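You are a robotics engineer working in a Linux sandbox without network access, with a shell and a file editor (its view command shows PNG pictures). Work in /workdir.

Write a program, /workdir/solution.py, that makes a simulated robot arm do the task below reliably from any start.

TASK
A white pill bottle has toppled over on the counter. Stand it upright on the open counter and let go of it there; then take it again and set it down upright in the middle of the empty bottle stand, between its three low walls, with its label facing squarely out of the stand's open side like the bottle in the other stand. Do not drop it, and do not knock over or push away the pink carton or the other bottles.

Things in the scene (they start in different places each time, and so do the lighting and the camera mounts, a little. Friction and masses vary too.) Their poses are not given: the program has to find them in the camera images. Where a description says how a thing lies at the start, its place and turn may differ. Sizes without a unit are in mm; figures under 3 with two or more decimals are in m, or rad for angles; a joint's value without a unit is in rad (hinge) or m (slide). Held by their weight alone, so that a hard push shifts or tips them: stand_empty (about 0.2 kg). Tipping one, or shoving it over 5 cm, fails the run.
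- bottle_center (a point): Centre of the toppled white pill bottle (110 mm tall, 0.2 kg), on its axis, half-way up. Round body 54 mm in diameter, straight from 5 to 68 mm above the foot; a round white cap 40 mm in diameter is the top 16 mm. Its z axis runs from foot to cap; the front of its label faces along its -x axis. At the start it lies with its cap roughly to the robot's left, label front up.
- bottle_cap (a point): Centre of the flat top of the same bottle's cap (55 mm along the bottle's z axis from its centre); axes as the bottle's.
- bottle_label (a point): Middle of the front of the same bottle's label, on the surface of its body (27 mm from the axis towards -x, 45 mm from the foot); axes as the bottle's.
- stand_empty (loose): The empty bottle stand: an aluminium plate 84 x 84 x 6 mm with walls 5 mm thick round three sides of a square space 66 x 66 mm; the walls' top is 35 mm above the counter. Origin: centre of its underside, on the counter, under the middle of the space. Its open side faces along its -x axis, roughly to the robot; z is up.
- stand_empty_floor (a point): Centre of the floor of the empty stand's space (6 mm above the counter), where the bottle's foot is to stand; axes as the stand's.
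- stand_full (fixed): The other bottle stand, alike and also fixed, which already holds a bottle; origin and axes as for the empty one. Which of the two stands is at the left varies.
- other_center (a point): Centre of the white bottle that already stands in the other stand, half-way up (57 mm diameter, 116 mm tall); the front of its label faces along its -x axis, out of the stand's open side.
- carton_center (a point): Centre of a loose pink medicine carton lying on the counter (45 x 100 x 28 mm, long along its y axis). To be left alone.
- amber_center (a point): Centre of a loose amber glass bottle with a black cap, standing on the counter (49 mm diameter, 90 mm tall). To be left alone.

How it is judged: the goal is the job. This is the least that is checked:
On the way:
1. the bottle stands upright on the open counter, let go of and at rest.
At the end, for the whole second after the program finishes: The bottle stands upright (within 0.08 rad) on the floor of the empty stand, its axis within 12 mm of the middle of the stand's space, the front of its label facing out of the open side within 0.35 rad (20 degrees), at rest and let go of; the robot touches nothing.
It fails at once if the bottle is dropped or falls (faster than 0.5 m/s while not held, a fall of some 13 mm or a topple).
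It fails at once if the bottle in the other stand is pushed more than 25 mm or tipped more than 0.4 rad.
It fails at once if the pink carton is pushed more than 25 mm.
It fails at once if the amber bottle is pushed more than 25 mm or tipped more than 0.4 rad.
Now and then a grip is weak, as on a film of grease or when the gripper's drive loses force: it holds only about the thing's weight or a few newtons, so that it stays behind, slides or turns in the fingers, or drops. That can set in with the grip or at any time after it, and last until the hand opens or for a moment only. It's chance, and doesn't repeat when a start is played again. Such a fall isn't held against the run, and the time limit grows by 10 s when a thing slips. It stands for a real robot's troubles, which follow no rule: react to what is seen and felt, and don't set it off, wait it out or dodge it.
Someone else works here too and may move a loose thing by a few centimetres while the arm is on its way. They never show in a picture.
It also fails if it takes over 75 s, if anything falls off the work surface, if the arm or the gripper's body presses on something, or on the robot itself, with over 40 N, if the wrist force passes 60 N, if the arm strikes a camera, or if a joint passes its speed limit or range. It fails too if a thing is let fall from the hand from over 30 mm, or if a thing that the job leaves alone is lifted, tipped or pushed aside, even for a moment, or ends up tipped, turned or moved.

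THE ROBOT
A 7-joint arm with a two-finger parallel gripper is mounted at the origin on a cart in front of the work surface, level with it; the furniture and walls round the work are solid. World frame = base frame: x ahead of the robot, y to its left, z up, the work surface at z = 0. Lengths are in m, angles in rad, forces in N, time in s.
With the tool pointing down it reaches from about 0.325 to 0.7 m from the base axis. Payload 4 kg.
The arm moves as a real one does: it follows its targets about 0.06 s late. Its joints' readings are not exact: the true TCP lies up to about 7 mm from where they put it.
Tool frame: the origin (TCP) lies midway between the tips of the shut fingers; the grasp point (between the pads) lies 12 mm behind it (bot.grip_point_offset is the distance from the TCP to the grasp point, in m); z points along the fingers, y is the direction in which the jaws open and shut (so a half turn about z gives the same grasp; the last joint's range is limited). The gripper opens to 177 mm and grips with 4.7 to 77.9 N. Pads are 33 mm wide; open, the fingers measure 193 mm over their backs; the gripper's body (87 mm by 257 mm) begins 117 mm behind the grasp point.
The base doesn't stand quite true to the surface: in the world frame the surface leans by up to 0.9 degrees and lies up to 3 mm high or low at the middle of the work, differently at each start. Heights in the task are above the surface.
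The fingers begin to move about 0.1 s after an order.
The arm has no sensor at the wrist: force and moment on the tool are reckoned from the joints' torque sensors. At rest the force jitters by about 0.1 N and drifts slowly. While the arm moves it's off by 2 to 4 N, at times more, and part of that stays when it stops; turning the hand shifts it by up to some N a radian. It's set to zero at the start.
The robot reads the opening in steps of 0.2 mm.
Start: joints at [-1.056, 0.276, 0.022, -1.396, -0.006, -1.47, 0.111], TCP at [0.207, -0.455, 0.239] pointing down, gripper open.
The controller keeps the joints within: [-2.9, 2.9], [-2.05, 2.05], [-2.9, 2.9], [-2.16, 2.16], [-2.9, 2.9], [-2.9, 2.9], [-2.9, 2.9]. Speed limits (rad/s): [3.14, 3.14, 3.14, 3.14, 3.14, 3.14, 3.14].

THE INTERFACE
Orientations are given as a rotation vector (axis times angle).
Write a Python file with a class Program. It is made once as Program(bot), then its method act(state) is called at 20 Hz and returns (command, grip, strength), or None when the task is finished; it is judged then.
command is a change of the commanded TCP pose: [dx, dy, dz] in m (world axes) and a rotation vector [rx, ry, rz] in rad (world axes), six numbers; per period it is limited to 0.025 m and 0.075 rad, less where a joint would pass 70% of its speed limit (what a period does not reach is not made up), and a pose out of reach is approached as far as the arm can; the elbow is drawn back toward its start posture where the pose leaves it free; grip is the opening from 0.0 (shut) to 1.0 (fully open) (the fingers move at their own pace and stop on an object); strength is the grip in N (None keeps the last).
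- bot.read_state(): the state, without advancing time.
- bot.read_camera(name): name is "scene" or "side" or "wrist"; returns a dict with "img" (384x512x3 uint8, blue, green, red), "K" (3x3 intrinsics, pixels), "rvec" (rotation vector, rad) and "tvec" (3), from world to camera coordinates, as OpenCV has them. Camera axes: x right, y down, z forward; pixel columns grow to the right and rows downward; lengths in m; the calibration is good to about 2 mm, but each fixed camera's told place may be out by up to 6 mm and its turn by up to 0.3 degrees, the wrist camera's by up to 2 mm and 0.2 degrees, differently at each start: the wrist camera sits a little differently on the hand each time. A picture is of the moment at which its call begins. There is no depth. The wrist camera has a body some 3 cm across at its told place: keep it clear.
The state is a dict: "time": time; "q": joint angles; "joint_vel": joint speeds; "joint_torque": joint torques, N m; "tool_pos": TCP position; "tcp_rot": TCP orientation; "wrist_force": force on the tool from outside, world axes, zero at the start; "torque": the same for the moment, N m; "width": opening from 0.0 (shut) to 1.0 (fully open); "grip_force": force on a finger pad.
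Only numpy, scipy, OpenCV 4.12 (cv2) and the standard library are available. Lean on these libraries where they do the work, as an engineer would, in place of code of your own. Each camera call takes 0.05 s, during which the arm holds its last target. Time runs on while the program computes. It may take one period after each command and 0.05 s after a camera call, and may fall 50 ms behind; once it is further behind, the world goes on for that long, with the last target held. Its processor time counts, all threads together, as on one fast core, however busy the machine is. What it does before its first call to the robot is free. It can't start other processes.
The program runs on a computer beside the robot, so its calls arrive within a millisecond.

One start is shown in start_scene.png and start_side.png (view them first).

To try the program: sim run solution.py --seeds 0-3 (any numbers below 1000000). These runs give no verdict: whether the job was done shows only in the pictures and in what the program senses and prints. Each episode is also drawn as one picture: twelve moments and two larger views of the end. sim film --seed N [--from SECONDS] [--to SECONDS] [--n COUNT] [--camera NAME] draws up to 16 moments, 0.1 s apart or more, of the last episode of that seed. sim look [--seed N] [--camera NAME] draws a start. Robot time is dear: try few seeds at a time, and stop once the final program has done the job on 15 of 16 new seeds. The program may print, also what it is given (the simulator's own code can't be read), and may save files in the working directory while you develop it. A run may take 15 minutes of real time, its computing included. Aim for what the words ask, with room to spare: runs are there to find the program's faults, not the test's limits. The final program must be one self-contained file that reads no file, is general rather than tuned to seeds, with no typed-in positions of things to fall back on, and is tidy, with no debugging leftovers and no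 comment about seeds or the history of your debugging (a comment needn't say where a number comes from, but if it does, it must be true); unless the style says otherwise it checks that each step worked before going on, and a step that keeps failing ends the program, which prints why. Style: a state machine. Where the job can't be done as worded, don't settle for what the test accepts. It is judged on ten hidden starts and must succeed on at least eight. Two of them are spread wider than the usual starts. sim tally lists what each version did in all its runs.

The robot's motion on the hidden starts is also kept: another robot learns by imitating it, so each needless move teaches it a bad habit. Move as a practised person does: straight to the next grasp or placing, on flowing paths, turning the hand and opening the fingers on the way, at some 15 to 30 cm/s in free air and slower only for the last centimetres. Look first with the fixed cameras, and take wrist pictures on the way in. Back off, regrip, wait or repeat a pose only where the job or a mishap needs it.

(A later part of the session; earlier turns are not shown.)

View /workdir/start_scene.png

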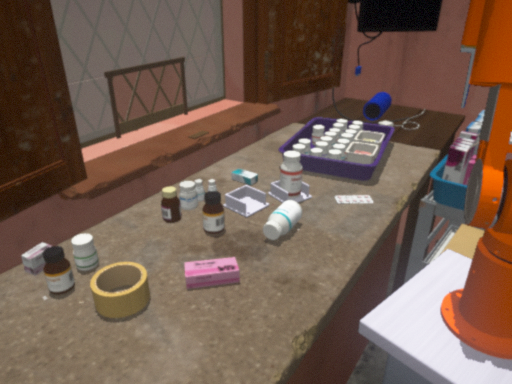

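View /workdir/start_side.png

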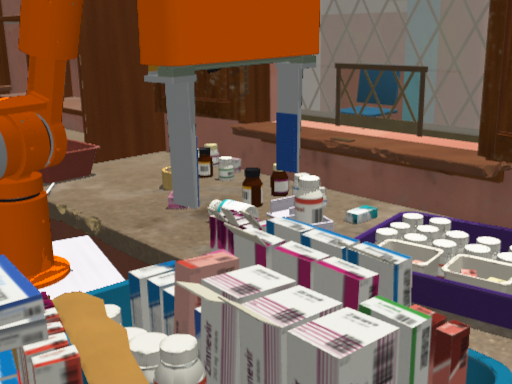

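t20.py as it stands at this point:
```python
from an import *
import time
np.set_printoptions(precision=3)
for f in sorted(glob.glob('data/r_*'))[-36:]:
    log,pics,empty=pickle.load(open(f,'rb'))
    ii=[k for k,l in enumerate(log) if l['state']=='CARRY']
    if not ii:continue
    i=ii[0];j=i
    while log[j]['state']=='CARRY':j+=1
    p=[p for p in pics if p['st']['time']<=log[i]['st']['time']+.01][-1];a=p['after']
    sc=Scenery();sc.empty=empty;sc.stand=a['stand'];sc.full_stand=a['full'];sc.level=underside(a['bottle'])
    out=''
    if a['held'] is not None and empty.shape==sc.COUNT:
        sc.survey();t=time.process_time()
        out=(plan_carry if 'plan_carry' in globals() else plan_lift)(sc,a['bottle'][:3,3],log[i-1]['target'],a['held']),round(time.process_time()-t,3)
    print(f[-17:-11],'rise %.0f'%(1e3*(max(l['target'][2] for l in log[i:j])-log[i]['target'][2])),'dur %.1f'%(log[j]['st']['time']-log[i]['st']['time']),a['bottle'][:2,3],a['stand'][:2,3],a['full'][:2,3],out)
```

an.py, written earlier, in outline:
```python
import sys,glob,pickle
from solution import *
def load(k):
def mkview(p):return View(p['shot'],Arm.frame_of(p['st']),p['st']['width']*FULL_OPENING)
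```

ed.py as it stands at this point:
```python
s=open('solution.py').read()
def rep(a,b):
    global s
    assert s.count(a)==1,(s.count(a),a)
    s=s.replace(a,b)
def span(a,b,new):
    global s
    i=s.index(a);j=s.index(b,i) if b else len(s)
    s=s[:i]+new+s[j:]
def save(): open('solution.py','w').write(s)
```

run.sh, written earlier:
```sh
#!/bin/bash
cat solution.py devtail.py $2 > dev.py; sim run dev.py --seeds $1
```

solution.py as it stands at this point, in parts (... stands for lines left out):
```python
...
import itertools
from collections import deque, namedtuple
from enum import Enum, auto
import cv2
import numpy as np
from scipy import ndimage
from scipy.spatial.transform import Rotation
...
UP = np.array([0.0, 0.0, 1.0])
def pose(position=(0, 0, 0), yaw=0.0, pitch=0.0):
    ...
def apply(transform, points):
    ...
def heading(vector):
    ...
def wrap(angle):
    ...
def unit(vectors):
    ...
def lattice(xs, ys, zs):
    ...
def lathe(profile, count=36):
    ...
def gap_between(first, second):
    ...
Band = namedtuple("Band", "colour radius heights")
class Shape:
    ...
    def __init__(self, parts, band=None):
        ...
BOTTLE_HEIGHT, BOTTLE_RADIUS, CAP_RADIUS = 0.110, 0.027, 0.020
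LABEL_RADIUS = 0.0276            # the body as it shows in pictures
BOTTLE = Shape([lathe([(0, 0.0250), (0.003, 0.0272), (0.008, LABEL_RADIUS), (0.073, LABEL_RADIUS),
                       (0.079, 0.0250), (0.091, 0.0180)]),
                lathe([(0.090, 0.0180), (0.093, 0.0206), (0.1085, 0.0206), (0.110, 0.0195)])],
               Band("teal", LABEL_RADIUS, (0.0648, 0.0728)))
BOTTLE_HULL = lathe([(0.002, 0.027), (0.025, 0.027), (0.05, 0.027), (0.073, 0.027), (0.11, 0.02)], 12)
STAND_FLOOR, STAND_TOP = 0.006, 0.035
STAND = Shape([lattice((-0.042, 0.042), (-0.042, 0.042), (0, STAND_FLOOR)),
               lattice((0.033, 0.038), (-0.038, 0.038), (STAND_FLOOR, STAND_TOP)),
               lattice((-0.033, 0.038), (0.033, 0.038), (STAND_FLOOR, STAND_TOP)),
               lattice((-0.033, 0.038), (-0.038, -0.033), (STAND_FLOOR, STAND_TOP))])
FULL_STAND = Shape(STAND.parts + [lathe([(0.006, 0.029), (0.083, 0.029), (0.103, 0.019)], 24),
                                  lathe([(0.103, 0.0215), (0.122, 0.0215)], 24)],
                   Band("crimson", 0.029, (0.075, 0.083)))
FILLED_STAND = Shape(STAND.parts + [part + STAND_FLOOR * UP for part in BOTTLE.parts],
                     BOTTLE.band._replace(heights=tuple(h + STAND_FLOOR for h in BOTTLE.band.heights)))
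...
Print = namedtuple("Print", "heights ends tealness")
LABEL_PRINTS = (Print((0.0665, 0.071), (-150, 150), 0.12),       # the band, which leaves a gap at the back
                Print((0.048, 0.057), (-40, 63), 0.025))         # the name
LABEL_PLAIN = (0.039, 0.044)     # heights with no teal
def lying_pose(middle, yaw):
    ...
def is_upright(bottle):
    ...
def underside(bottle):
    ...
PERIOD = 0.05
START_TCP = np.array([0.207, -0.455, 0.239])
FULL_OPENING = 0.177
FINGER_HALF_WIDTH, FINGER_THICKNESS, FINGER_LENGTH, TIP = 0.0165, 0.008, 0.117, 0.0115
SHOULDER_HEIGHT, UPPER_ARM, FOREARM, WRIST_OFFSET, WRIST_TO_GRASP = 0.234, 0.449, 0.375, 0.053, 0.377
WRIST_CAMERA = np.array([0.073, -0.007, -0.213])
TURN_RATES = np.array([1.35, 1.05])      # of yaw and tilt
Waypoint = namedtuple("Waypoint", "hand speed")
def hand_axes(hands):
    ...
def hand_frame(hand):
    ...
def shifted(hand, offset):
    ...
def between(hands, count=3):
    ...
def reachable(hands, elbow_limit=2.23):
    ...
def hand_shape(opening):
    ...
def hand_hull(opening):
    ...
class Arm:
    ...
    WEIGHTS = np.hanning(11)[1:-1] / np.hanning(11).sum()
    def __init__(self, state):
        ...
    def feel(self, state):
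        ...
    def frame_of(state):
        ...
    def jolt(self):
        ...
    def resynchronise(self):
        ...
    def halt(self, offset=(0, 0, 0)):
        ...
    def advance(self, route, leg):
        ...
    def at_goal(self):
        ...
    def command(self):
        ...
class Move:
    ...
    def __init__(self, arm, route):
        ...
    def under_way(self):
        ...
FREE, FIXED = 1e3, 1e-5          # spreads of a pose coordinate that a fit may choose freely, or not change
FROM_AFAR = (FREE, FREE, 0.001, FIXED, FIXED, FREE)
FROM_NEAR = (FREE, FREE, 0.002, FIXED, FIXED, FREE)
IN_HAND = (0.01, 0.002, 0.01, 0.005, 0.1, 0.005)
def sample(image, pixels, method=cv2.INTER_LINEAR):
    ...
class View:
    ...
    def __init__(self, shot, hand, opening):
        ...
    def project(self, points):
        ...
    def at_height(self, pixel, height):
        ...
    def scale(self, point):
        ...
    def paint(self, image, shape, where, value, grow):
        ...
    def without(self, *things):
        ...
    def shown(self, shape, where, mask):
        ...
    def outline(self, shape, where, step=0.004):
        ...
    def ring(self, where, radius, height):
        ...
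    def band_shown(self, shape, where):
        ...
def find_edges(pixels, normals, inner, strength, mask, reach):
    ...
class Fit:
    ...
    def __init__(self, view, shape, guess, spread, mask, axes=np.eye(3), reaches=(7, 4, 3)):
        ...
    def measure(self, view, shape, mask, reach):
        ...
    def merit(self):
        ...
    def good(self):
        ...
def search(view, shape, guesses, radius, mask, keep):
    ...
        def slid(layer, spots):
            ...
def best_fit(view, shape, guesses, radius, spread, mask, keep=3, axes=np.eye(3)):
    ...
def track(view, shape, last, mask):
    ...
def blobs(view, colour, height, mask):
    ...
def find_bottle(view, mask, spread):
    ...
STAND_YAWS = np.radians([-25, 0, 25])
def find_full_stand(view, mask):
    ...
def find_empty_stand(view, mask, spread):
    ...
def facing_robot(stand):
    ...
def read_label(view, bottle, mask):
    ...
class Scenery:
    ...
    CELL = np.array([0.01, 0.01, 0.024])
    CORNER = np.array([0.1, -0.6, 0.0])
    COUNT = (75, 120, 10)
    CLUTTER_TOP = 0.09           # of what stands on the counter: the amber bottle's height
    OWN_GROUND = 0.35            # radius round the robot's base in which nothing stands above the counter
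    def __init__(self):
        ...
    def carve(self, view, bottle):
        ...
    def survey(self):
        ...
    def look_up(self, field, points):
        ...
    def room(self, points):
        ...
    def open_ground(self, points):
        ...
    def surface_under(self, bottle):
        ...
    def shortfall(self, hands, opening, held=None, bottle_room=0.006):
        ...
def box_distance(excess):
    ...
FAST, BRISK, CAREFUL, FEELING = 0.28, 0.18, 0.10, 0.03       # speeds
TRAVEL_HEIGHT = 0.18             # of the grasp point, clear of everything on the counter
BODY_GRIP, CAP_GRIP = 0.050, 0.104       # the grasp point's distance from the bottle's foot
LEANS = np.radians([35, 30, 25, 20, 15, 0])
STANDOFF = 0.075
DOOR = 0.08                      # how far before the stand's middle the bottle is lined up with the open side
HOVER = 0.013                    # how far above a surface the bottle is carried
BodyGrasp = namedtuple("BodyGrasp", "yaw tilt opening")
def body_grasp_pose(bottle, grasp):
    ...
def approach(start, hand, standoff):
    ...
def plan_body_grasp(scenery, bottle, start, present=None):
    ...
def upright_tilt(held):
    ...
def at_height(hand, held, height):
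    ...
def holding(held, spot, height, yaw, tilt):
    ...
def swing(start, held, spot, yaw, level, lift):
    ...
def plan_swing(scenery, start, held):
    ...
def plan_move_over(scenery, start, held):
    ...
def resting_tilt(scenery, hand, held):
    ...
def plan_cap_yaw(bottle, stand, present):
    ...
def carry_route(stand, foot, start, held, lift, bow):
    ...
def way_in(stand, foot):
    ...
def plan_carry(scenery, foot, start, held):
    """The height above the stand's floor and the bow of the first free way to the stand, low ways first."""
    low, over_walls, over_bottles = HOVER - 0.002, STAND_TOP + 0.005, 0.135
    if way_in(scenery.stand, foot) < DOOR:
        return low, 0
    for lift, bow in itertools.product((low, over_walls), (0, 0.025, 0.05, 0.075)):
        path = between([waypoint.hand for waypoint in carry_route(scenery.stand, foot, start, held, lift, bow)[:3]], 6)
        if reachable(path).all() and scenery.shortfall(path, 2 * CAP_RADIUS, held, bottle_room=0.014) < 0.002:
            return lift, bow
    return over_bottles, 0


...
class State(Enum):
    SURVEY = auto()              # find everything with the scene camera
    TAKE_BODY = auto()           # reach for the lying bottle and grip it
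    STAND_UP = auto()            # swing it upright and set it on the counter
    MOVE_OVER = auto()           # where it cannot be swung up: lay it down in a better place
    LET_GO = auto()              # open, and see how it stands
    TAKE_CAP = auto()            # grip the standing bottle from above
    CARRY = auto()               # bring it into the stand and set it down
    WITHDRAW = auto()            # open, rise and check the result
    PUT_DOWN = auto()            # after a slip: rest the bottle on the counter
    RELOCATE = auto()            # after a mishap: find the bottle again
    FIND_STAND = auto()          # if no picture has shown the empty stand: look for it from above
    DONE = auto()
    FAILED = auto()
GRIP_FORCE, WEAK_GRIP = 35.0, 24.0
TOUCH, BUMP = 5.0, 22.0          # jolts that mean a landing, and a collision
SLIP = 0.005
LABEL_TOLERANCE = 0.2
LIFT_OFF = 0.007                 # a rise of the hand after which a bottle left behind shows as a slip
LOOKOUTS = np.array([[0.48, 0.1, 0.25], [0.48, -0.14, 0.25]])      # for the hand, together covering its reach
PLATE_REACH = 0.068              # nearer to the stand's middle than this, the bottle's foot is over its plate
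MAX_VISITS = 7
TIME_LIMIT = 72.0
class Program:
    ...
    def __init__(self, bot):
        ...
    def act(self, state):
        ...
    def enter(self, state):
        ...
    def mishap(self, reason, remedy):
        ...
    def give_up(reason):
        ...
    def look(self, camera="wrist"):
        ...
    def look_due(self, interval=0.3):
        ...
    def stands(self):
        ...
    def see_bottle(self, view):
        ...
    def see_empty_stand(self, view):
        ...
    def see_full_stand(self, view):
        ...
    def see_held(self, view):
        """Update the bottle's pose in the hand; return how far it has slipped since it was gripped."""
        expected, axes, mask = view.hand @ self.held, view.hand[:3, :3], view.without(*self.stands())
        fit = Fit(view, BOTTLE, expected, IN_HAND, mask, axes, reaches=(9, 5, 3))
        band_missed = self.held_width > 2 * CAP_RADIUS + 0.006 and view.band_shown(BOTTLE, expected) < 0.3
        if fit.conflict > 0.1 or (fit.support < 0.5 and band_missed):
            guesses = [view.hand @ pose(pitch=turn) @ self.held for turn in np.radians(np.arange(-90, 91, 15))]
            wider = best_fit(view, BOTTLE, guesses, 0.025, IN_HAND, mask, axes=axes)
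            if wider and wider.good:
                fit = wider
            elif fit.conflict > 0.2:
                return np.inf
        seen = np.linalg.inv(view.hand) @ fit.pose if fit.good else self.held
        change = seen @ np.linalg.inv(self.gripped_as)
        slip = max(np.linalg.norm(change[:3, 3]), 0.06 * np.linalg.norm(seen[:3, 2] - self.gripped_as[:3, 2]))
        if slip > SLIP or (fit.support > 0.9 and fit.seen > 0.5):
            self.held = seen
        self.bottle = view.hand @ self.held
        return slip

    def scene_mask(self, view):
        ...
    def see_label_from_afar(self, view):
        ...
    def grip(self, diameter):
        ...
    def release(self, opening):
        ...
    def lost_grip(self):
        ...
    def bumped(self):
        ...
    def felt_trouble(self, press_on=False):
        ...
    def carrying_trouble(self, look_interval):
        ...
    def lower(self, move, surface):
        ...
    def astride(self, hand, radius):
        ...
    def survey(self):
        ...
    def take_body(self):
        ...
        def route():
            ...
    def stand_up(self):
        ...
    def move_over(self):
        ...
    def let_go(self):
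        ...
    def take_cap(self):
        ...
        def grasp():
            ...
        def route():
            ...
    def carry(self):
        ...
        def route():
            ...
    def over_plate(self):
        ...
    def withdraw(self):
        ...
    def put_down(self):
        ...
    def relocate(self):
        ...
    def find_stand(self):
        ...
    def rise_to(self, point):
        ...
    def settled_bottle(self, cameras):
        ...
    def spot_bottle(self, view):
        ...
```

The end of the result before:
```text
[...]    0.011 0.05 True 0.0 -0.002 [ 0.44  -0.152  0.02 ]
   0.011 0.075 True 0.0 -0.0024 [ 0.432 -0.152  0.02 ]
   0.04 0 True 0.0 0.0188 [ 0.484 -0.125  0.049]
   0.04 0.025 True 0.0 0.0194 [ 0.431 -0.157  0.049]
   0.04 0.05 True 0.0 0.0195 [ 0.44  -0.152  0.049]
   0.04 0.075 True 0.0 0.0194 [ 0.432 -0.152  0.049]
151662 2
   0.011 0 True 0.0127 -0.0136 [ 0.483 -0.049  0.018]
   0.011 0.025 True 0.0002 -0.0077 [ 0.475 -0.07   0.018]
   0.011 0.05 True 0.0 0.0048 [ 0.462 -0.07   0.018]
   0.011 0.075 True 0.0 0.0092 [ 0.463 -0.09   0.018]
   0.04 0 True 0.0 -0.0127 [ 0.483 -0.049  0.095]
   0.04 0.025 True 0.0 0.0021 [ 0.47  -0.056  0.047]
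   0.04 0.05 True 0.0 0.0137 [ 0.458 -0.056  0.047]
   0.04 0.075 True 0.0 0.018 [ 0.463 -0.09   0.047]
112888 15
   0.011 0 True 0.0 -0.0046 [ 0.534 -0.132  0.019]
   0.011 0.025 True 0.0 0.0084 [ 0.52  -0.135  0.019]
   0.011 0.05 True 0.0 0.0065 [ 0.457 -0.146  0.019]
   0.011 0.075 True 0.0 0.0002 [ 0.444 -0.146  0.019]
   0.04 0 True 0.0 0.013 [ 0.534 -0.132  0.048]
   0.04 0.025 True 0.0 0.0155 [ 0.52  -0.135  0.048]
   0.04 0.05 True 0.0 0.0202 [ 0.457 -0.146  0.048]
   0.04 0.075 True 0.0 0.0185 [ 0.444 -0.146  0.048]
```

```bash
cd /workdir; export OMP_NUM_THREADS=1; sed -i 's/bottle_room=0.014) < 0.002/bottle_room=0.010) < 0.001/' solution.py; python3 t20.py | tail -26 | awk '{print $1,$(NF-2),$(NF-1)}' | tr '\n' ' '; awk 'length>120' solution.py; cp solution.py sol_v3.py; sim run solution.py --seeds 200-207
```

```text
012951 ((0.011, 0.025), 013041 ((0.04, 0), 014340 ((0.011, 0), 014469 ((0.04, 0), 015520 ((0.011, 0), 016301 ((0.011, 0), 027020 ((0.011, 0), 031015 ((0.04, 0), 036978 ((0.011, 0.025), 040405 ((0.011, 0), 045711 ((0.011, 0), 049882 ((0.011, 0), 111349 ((0.011, 0), 111940 ((0.011, 0), 112029 ((0.011, 0), 112888 ((0.04, 0), 114543 ((0.011, 0), 114990 ((0.011, 0), 115473 ((0.011, 0), 117068 ((0.011, 0), 118573 ((0.011, 0), 119218 ((0.04, 0), 135637 ((0.011, 0), 139458 ((0.011, 0), 151662 ((0.011, 0.075), 155238 ((0.04, 0), seed 200: ran (15.77 s, 0.28 s of it while the program computed)
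  peaks (forces smoothed over 0.04 s; joint_speed as a share of its limit): {'wrist_N': 10.89, 'joint_speed': 0.43}
seed 201: ran (14.95 s, 0.25 s of it while the program computed)
  peaks (forces smoothed over 0.04 s; joint_speed as a share of its limit): {'wrist_N': 12.99, 'joint_speed': 0.52}
seed 202: ran (15.52 s, 0.22 s of it while the program computed)
  peaks (forces smoothed over 0.04 s; joint_speed as a share of its limit): {'wrist_N': 9.53, 'joint_speed': 0.62}
seed 203: ran (15.39 s, 0.19 s of it while the program computed)
  peaks (forces smoothed over 0.04 s; joint_speed as a share of its limit): {'wrist_N': 13.62, 'joint_speed': 0.6}; upsets: ['bottle was moved 23 mm at 2.3 s']
seed 204: ran (15.76 s, 0.31 s of it while the program computed)
  peaks (forces smoothed over 0.04 s; joint_speed as a share of its limit): {'wrist_N': 9.08, 'joint_speed': 0.51}
seed 205: ran (17.56 s, 0.26 s of it while the program computed)
  peaks (forces smoothed over 0.04 s; joint_speed as a share of its limit): {'wrist_N': 8.72, 'joint_speed': 0.51}; upsets: ['bottle was moved 21 mm at 2.2 s']
seed 206: ran (17.67 s, 0.17 s of it while the program computed)
  peaks (forces smoothed over 0.04 s; joint_speed as a share of its limit): {'wrist_N': 24.14, 'joint_speed': 0.61}; upsets: ['bottle was moved 22 mm at 2.3 s']
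  printed:
    10.6 s, CARRY: the bottle slipped in the fingers
seed 207: ran (14.88 s, 0.28 s of it while the program computed)
  peaks (forces smoothed over 0.04 s; joint_speed as a share of its limit): {'wrist_N': 10.32, 'joint_speed': 0.65}; upsets: ['bottle was moved 16 mm at 1.7 s']
seed 200 drawn, picture: /workdir/pics/film_77_200.png
seed 201 drawn, picture: /workdir/pics/film_77_201.png
seed 202 drawn, picture: /workdir/pics/film_77_202.png
seed 203 drawn, picture: /workdir/pics/film_77_203.png
seed 204 drawn, picture: /workdir/pics/film_77_204.png
seed 205 drawn, picture: /workdir/pics/film_77_205.png
seed 206 drawn, picture: /workdir/pics/film_77_206.png
seed 207 drawn, picture: /workdir/pics/film_77_207.png
8 run
```

```bash
cd /workdir; cat ends.py; python3 ends.py pics/film_77_*; sim film --seed 206 --from 9.2 --to 12.5 --n 16 --camera wrist; sim tally | tail -30
```

```text
import sys,cv2,numpy as np
T=[]
for f in sys.argv[1:]:
    im=cv2.imread(f);t=im[675:,:];t=np.hstack([t[60:380,120:520],t[110:430,800:1100]]);cv2.putText(t,f[10:-4],(5,20),0,.6,(0,255,255));T.append(t)
T+=[T[0]*0]*(-len(T)%3)
cv2.imwrite('m.png',np.vstack([np.hstack(T[i:i+3]) for i in range(0,len(T),3)]))
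picture: /workdir/pics/part_0_206.png
versions 1-9: 26 runs
version 10, dev_B.py: 1 runs, on seeds 14; peak wrist force 9 N, highest fall 8 mm, largest shift of a thing to be left alone 0 mm
version 11, dev_C.py: 1 runs, on seeds 15; peak wrist force 14 N, highest fall 0 mm, largest shift of a thing to be left alone 0 mm
version 12, dev_D.py: 1 runs, on seeds 16; peak wrist force 11 N, highest fall 4 mm, largest shift of a thing to be left alone 0 mm
version 13, dev_E.py: 1 runs, on seeds 17; peak wrist force 10 N, highest fall 1 mm, largest shift of a thing to be left alone 0 mm
version 14, dev_G.py: 1 runs, on seeds 18; peak wrist force 11 N, highest fall 0 mm, largest shift of a thing to be left alone 0 mm
version 15, probe0.py: 24 runs, on seeds 100-123; peak wrist force 1 N, highest fall 0 mm, largest shift of a thing to be left alone 0 mm
version 16, dev.py: 10 runs, on seeds 100,102,104,108-109,111,115,119-121; peak wrist force 14 N, highest fall 0 mm, largest shift of a thing to be left alone 0 mm
version 17, dev_E.py: 1 runs, on seeds 17; peak wrist force 11 N, highest fall 5 mm, largest shift of a thing to be left alone 0 mm
version 18, dev_G.py: 1 runs, on seeds 18; peak wrist force 14 N, highest fall 0 mm, largest shift of a thing to be left alone 0 mm
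version 19, dev.py: 1 runs, on seeds 19; peak wrist force 12 N, highest fall 0 mm, largest shift of a thing to be left alone 0 mm
version 20, dev.py: 1 runs, on seeds 20; peak wrist force 12 N, highest fall 0 mm, largest shift of a thing to be left alone 0 mm
version 21, solution.py as it stands: 8 runs, on seeds 200-207; peak wrist force 24 N, highest fall 0 mm, largest shift of a thing to be left alone 0 mm
```

View /workdir/m.png

View /workdir/pics/part_0_206.png

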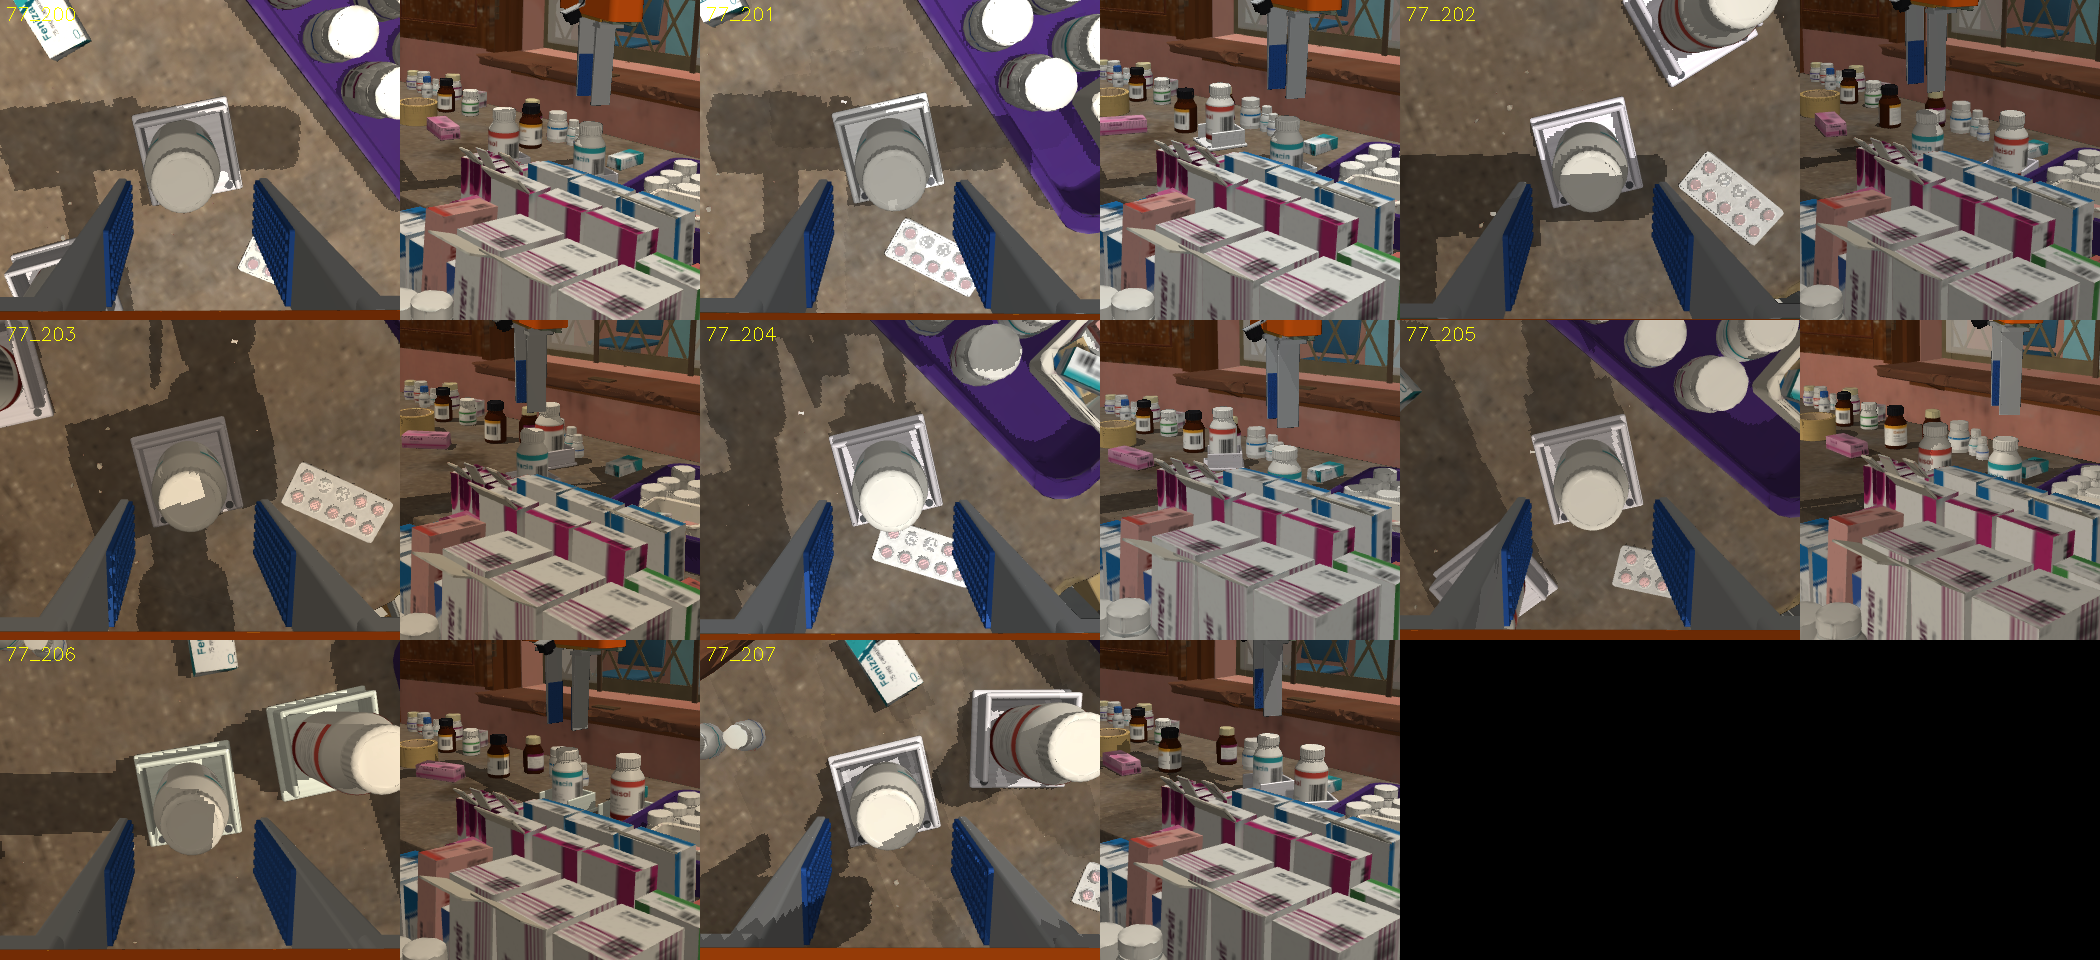

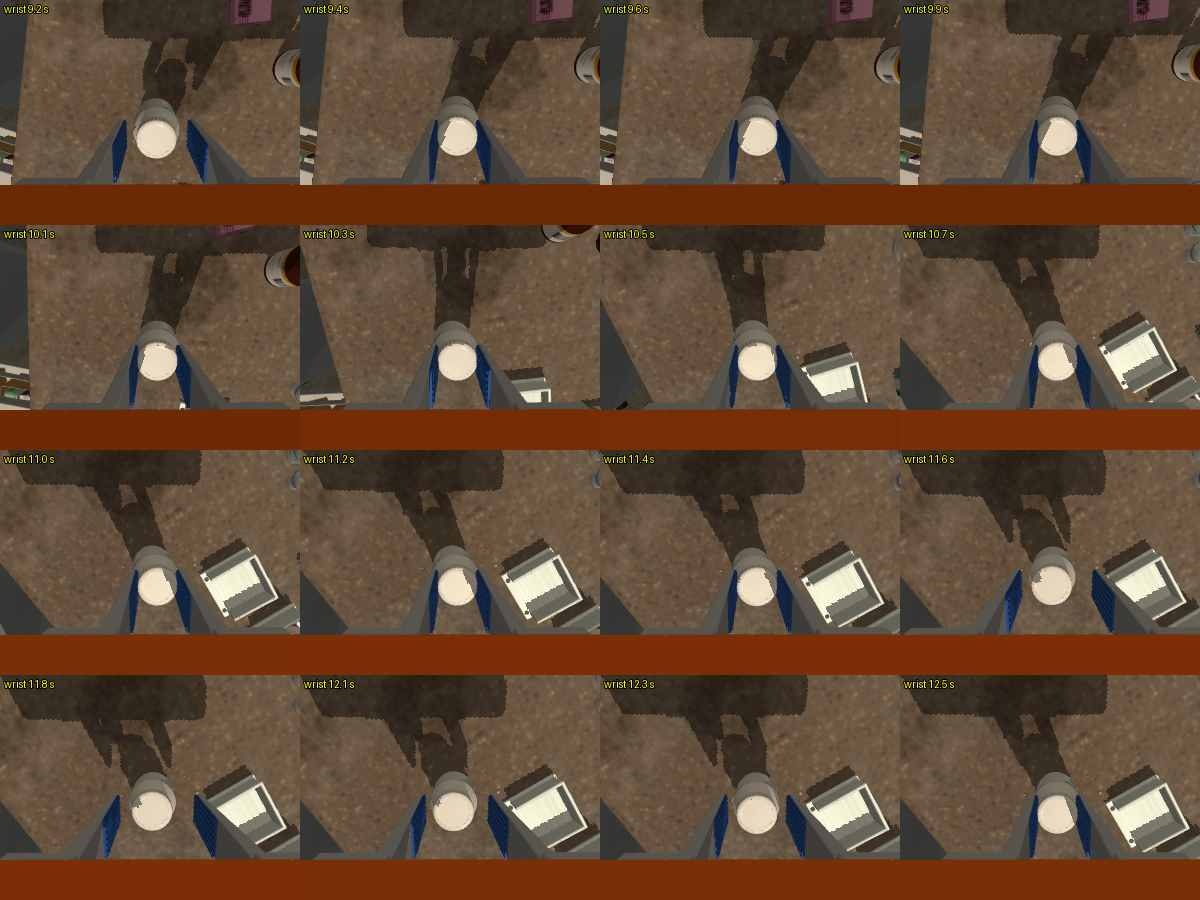

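```bash
cd /workdir; ./run.sh 206; export OMP_NUM_THREADS=1; python3 an.py p -1 8.5 14
```

```text
seed 206: ran (15.49 s, 0.19 s of it while the program computed)
  peaks (forces smoothed over 0.04 s; joint_speed as a share of its limit): {'wrist_N': 14.29, 'joint_speed': 0.61}; upsets: ['bottle was moved 22 mm at 2.4 s']
  printed:
    data/r_1799221781383219096.pkl SURVEY@0 TAKE_BODY@0.0 STAND_UP@4.84 LET_GO@7.39 TAKE_CAP@7.64 CARRY@9.49 WITHDRAW@13.24 DONE@14.14
seed 206 drawn, picture: /workdir/pics/film_78_206.png
1 run
9.49 TAKE_CAP  [438.9  89.5  -5.9] 131.8 0.79 0.00 0.58  | [565.7 -31.9  -3.8] 13.2 0.00 0.00 0.00
9.94 CARRY     [437.7  88.8   4.2] 130.5 0.84 0.00 0.58 slip 0.9 | [565.7 -31.9  -3.8] 13.2 0.00 0.76 0.04
10.29 CARRY     [447.2  68.3  13.8] 112.5 0.82 0.00 0.58 slip 1.5 | [566.7 -38.3  -3.8] 11.7 0.82 0.00 0.29
10.64 CARRY     [457.6  40.4  13.9] 89.2 0.76 0.00 0.58 slip 1.2 | [567.2 -38.6  -3.3] 12.8 0.80 0.00 0.96
10.99 CARRY     [467.5  12.5  13.9] 66.1 0.87 0.00 0.58 slip 0.7 | [567.  -38.4  -2.9] 12.6 0.90 0.00 1.00
11.34 CARRY     [477.5 -16.6  14.1] 42.9 0.85 0.00 0.61 slip 0.8 | [566.9 -38.4  -3. ] 12.8 0.88 0.00 1.00
11.69 CARRY     [487.3 -45.   14.4] 20.1 0.79 0.00 0.58 slip 1.1 | [567.5 -39.2  -2.8] 12.4 0.89 0.01 1.00
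12.04 CARRY     [508.5 -52.   14.4] 12.2 0.89 0.00 0.42 slip 2.5 | [568.  -37.2  -2.1] 13.2 0.88 0.00 0.94
12.39 CARRY     [540.5 -45.   13.9] 12.4 1.00 0.00 0.22 slip 2.5 | [567.6 -37.2  -1.9] 13.1 0.85 0.00 0.79
```

```bash
cd /workdir; export OMP_NUM_THREADS=1; cat > t22.py <<'E'
from an import *
np.set_printoptions(precision=1)
R=[]
for f in sorted(glob.glob('data/r_*'))[-29:]:
    log,pics,empty=pickle.load(open(f,'rb'))
    g=None
    for p in pics:
        b,a=p['before'],p['after']
        if p['state'] in('TAKE_CAP','TAKE_BODY'):g=a['held']
        if p['state'] not in('CARRY','STAND_UP') or g is None:continue
        v=mkview(p);m=v.without((STAND,b['stand']),(FULL_STAND,b['full']))
        fit=Fit(v,BOTTLE,v.hand@b['held'],IN_HAND,m,v.hand[:3,:3],(9,5,3));seen=np.linalg.inv(v.hand)@fit.pose
        ch=seen@np.linalg.inv(g);s=max(np.linalg.norm(ch[:3,3]),.06*np.linalg.norm(seen[:3,2]-g[:3,2]))
        R.append((p['state'],s*1e3*fit.good))
        if s>.003:print(f[-17:-11],'%.2f'%p['st']['time'],p['state'],'%.1f'%(s*1e3),ch[:3,3]*1e3,np.degrees(Rotation.from_matrix(ch[:3,:3]).as_rotvec()),'%.2f %.2f %.2f'%(fit.support,fit.conflict,fit.seen),fit.good)
for st in('CARRY','STAND_UP'):
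    x=[r[1] for r in R if r[0]==st];print(st,len(x),np.percentile(x,[50,90,97]))
E
python3 t22.py
```

```text
996542 6.45 STAND_UP 5.6 [-5.3  0.   2. ] [ 0.  -4.3 -0.2] 0.97 0.00 0.51 True
012951 11.18 CARRY 3.1 [ 0.6  0.3 -3. ] [ 0.1 -0.3 -0. ] 0.86 0.00 0.44 True
036978 4.91 STAND_UP 5.8 [2.4 0.1 5.3] [ 0. -1.  0.] 0.97 0.00 0.55 True
036978 16.46 CARRY 3.3 [-1.7 -0.4  2.8] [-0.1  0.5  0. ] 0.76 0.00 0.52 True
040405 10.90 CARRY 15.6 [ 1.1 -2.6 15.4] [-0.1 -1.2 -0. ] 1.00 0.00 0.73 True
045711 11.69 CARRY 6.6 [-1.2 -0.5  6.5] [ 0.  -2.5 -0. ] 1.00 0.00 0.29 True
045711 12.04 CARRY 6.6 [-1.2 -0.5  6.5] [ 0.  -2.5 -0. ] 0.00 0.00 0.25 False
045711 15.54 CARRY 6.3 [ 5.4 -0.3  3.2] [-0.  -1.3 -0. ] 1.00 0.00 0.20 False
049882 10.07 CARRY 3.6 [-0.5  0.1  3.6] [-0.1  0.1  0. ] 0.83 0.00 0.65 True
049882 10.42 CARRY 8.1 [ 5.1 -3.8  5. ] [-0.   1.5  0. ] 0.23 0.35 0.74 False
049882 14.72 CARRY 4.1 [-2.1  0.1  3.5] [-0.1  1.9  0. ] 1.00 0.00 0.37 True
112029 12.93 CARRY 5.0 [-2.2 -1.5  4.2] [-0.1  0.4  0. ] 0.71 0.00 0.58 True
112029 13.28 CARRY 4.2 [-1.9 -1.6  3.4] [-0.1  0.7  0. ] 0.57 0.00 0.57 True
112888 11.58 CARRY 7.1 [-3.2  0.1 -6.4] [0.  2.2 0. ] 0.68 0.00 0.46 True
112888 11.93 CARRY 7.1 [-3.2  0.1 -6.4] [0.  2.2 0. ] 0.00 0.06 0.25 False
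135637 14.19 CARRY 8.3 [-3.1  0.4  7.7] [-0.4 -1.6  0. ] 1.00 0.00 0.28 True
139458 10.23 CARRY 8.9 [ 1.1 -0.6  8.8] [-0.2  0.2 -0. ] 1.00 0.00 0.68 True
151662 16.11 CARRY 4.2 [-2.5  0.1  3.4] [-0.1  1.4  0. ] 0.82 0.00 0.58 True
151662 16.46 CARRY 3.4 [-2.1  0.   2.6] [-0.1  1.1  0. ] 0.82 0.00 0.58 True
151662 16.81 CARRY 4.0 [-2.3  0.   3.2] [-0.1  1.3  0. ] 0.82 0.00 0.58 True
151662 17.16 CARRY 3.2 [-2.  -0.   2.6] [-0.1  1.   0. ] 0.84 0.00 0.56 True
151662 18.56 CARRY 4.3 [-2.3 -1.3  3.4] [-0.1  0.9  0. ] 0.47 0.00 0.58 False
155238 12.61 CARRY 3.2 [ 1.4 -0.4 -2.9] [-0.4 -1.   0. ] 0.95 0.00 0.58 True
155238 12.96 CARRY 3.5 [ 1.4 -0.5 -3.1] [-0.5 -0.8 -0. ] 1.00 0.00 0.58 True
CARRY 222 [0.9 2.5 4.2]
STAND_UP 117 [0.6 1.2 1.5]
```

```bash
cd /workdir; cat > e4.py <<'E'
from ed import *
rep('''        if slip > SLIP or (fit.support > 0.9 and fit.seen > 0.5):
''','''        sharp = fit.support > 0.9
        if not sharp:                # a blurred fit is unsure of the bottle's distance from the camera
            slip = max(slip - SLIP, 0.0)
        if slip > SLIP or (sharp and fit.seen > 0.5):
''')
save()
E
python3 e4.py; sim run solution.py --seeds 300-307
```

```text
seed 300: ran (15.06 s, 0.26 s of it while the program computed)
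  peaks (forces smoothed over 0.04 s; joint_speed as a share of its limit): {'wrist_N': 15.87, 'joint_speed': 0.62}; upsets: ['bottle was moved 15 mm at 2.1 s']
seed 301: ran (16.97 s, 0.27 s of it while the program computed)
  peaks (forces smoothed over 0.04 s; joint_speed as a share of its limit): {'wrist_N': 10.28, 'joint_speed': 0.49}; upsets: ['bottle was moved 23 mm at 2.2 s']
seed 302: ran (15.1 s, 0.25 s of it while the program computed)
  peaks (forces smoothed over 0.04 s; joint_speed as a share of its limit): {'wrist_N': 9.58, 'joint_speed': 0.52}; upsets: ['bottle was moved 35 mm at 1.7 s']
seed 303: ran (14.69 s, 0.29 s of it while the program computed)
  peaks (forces smoothed over 0.04 s; joint_speed as a share of its limit): {'wrist_N': 9.19, 'joint_speed': 0.66}
seed 304: ran (14.85 s, 0.25 s of it while the program computed)
  peaks (forces smoothed over 0.04 s; joint_speed as a share of its limit): {'wrist_N': 13.54, 'joint_speed': 0.58}
seed 305: ran (16.45 s, 0.2 s of it while the program computed)
  peaks (forces smoothed over 0.04 s; joint_speed as a share of its limit): {'wrist_N': 9.54, 'joint_speed': 0.74}; upsets: ['bottle was moved 32 mm at 1.5 s']
  printed:
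    9.6 s, CARRY: the grip has lost its force
seed 306: ran (14.74 s, 0.29 s of it while the program computed)
  peaks (forces smoothed over 0.04 s; joint_speed as a share of its limit): {'wrist_N': 8.35, 'joint_speed': 0.65}; upsets: ['bottle was moved 31 mm at 1.5 s']
seed 307: ran (15.52 s, 0.27 s of it while the program computed)
  peaks (forces smoothed over 0.04 s; joint_speed as a share of its limit): {'wrist_N': 7.94, 'joint_speed': 0.53}
seed 300 drawn, picture: /workdir/pics/film_86_300.png
seed 301 drawn, picture: /workdir/pics/film_86_301.png
seed 302 drawn, picture: /workdir/pics/film_86_302.png
seed 303 drawn, picture: /workdir/pics/film_86_303.png
seed 304 drawn, picture: /workdir/pics/film_86_304.png
seed 305 drawn, picture: /workdir/pics/film_86_305.png
seed 306 drawn, picture: /workdir/pics/film_86_306.png
seed 307 drawn, picture: /workdir/pics/film_86_307.png
8 run
```

```bash
cd /workdir; sim run solution.py --seeds 308-315; python3 ends.py pics/film_*_30[0-9].png pics/film_*_31[0-5].png; python3 -c "
import cv2;i=cv2.imread('m.png');cv2.imwrite('m1.png',i[:960]);cv2.imwrite('m2.png',i[960:])"; sim tally | tail -3
```

```text
seed 308: ran (15.66 s, 0.21 s of it while the program computed)
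  peaks (forces smoothed over 0.04 s; joint_speed as a share of its limit): {'wrist_N': 13.45, 'joint_speed': 0.6}; upsets: ['bottle was moved 21 mm at 2.0 s']
seed 309: ran (15.8 s, 0.2 s of it while the program computed)
  peaks (forces smoothed over 0.04 s; joint_speed as a share of its limit): {'wrist_N': 8.62, 'joint_speed': 0.63}
seed 310: ran (15.24 s, 0.19 s of it while the program computed)
  peaks (forces smoothed over 0.04 s; joint_speed as a share of its limit): {'wrist_N': 8.41, 'joint_speed': 0.58}
seed 311: ran (18.66 s, 0.26 s of it while the program computed)
  peaks (forces smoothed over 0.04 s; joint_speed as a share of its limit): {'wrist_N': 12.06, 'joint_speed': 0.57}
seed 312: ran (14.38 s, 0.18 s of it while the program computed)
  peaks (forces smoothed over 0.04 s; joint_speed as a share of its limit): {'wrist_N': 10.14, 'joint_speed': 0.6}; upsets: ['bottle was moved 31 mm at 1.6 s']
seed 313: ran (14.82 s, 0.23 s of it while the program computed)
  peaks (forces smoothed over 0.04 s; joint_speed as a share of its limit): {'wrist_N': 13.42, 'joint_speed': 0.72}; upsets: ['bottle was moved 16 mm at 1.8 s']
seed 314: ran (15.2 s, 0.15 s of it while the program computed)
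  peaks (forces smoothed over 0.04 s; joint_speed as a share of its limit): {'wrist_N': 9.89, 'joint_speed': 0.7}; upsets: ['bottle was moved 18 mm at 2.1 s']
seed 315: ran (16.17 s, 0.28 s of it while the program computed)
  peaks (forces smoothed over 0.04 s; joint_speed as a share of its limit): {'wrist_N': 11.4, 'joint_speed': 0.55}
seed 308 drawn, picture: /workdir/pics/film_94_308.png
seed 309 drawn, picture: /workdir/pics/film_94_309.png
seed 310 drawn, picture: /workdir/pics/film_94_310.png
seed 311 drawn, picture: /workdir/pics/film_94_311.png
seed 312 drawn, picture: /workdir/pics/film_94_312.png
seed 313 drawn, picture: /workdir/pics/film_94_313.png
seed 314 drawn, picture: /workdir/pics/film_94_314.png
seed 315 drawn, picture: /workdir/pics/film_94_315.png
8 run
version 21, solution.py: 8 runs, on seeds 200-207; peak wrist force 24 N, highest fall 0 mm, largest shift of a thing to be left alone 0 mm
version 22, dev.py: 1 runs, on seeds 206; peak wrist force 14 N, highest fall 0 mm, largest shift of a thing to be left alone 0 mm
version 23, solution.py as it stands: 16 runs, on seeds 300-315; peak wrist force 16 N, highest fall 0 mm, largest shift of a thing to be left alone 0 mm
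```

View /workdir/m1.png

View /workdir/m2.png

View /workdir/pics/film_94_311.png

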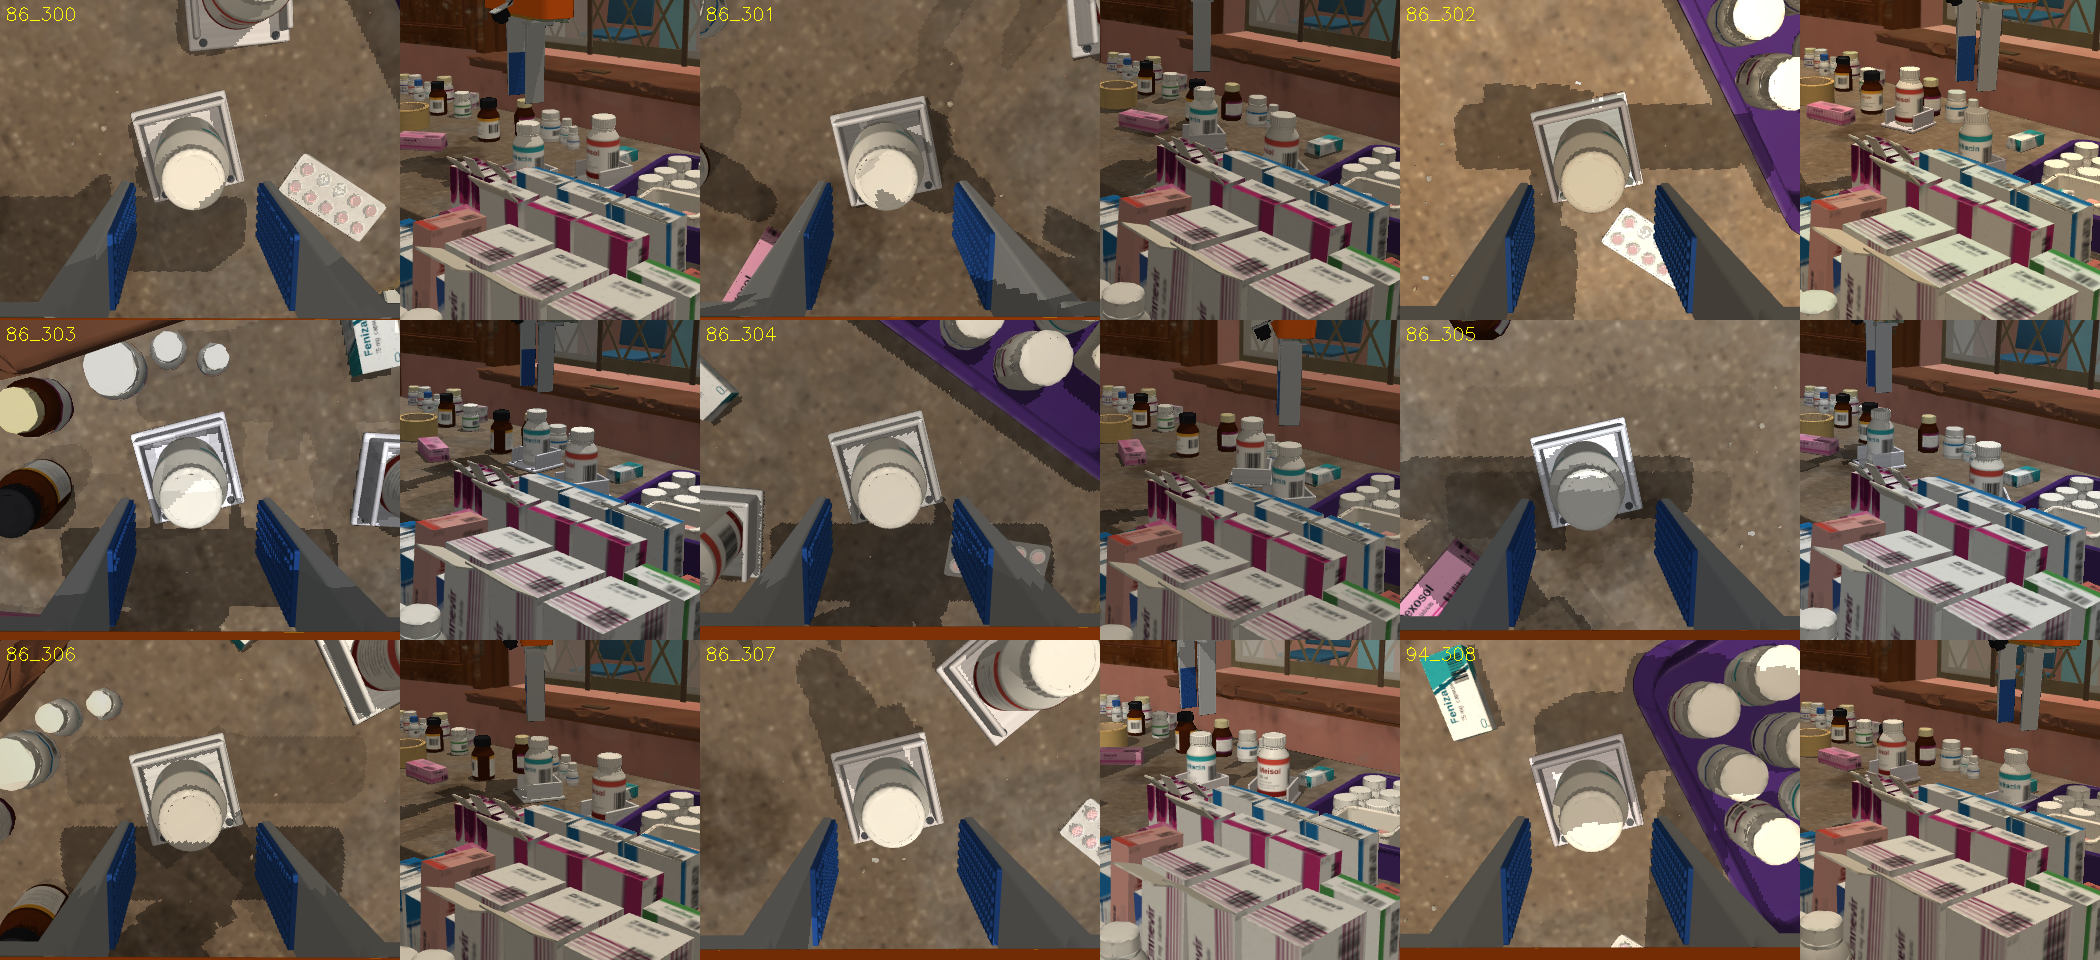

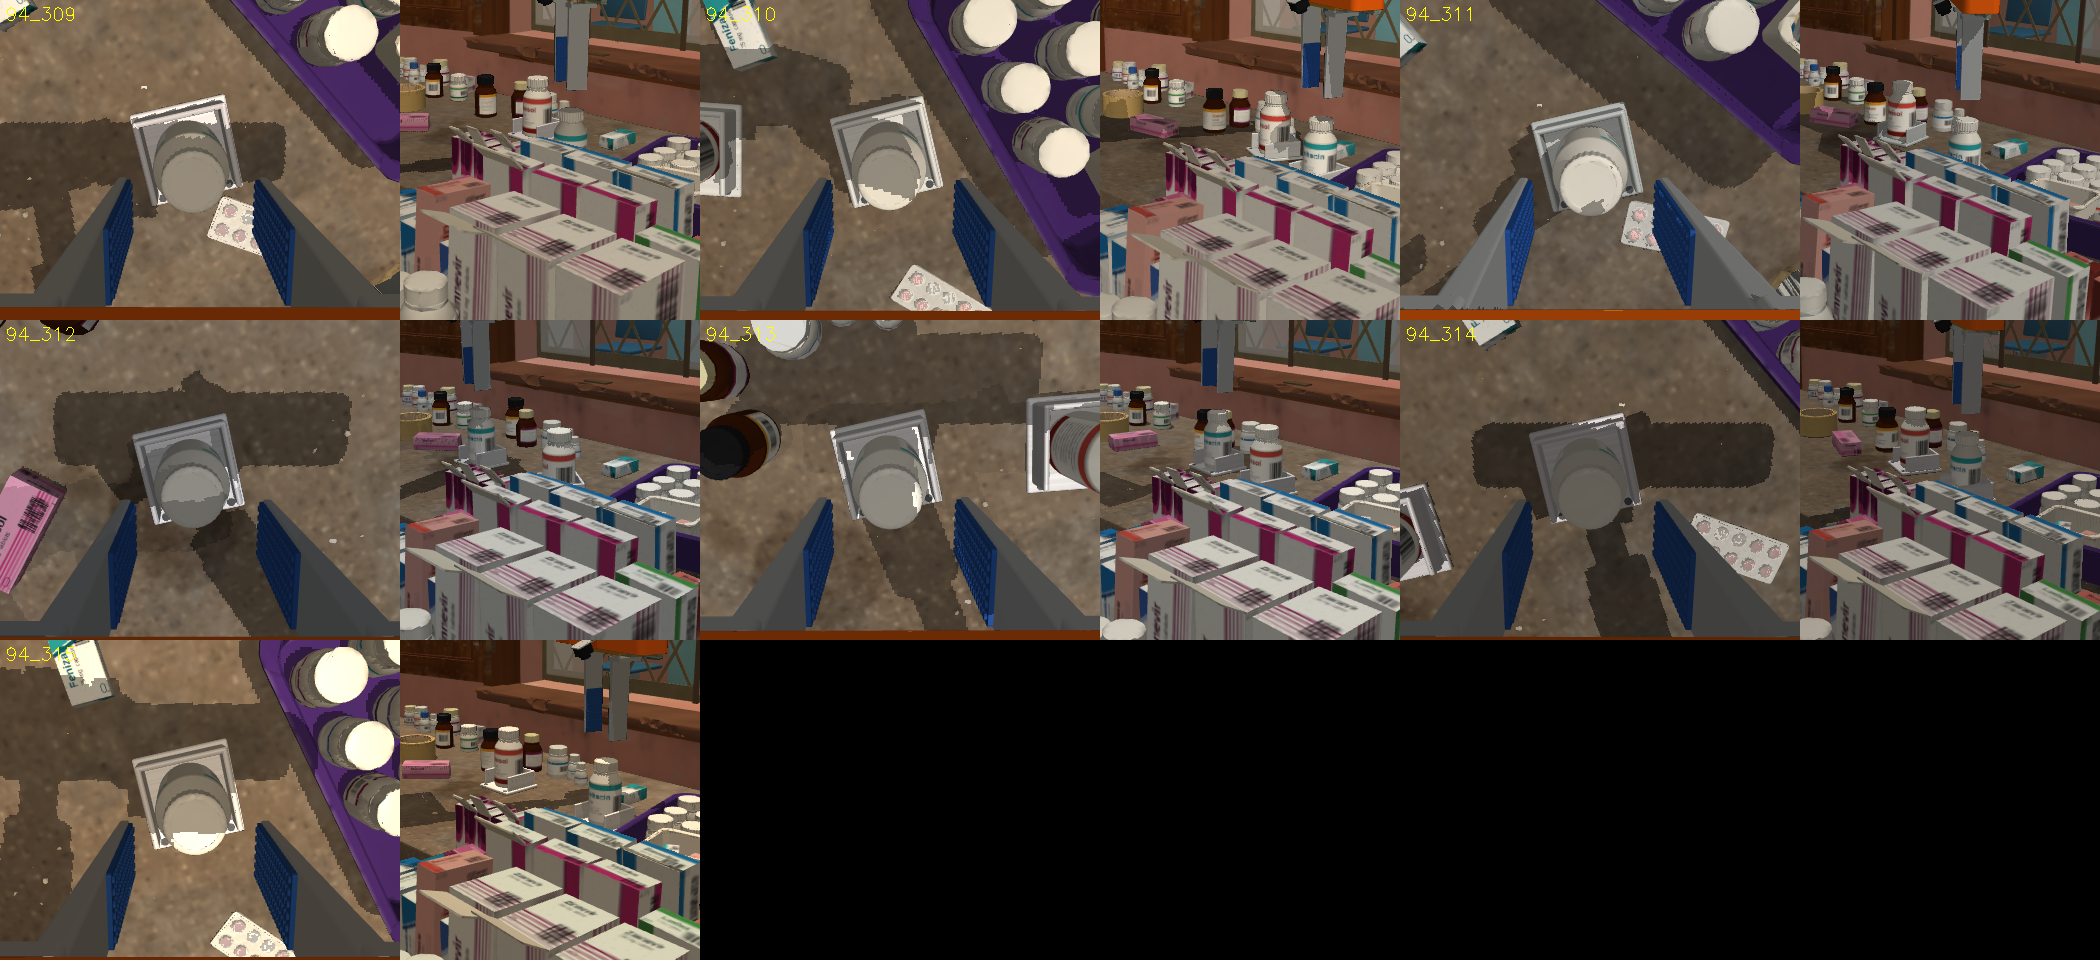

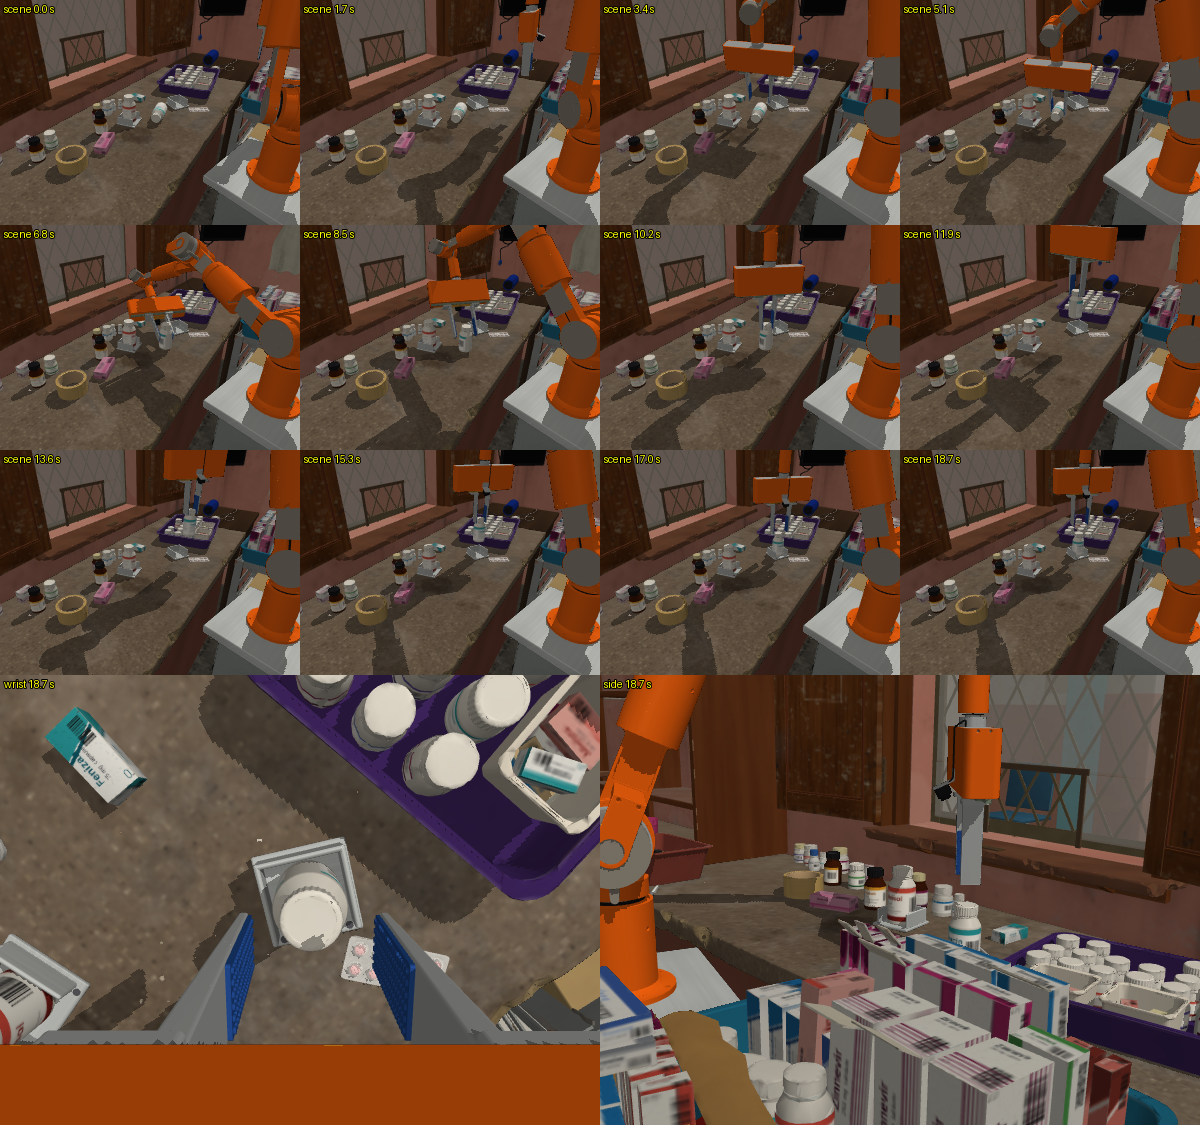

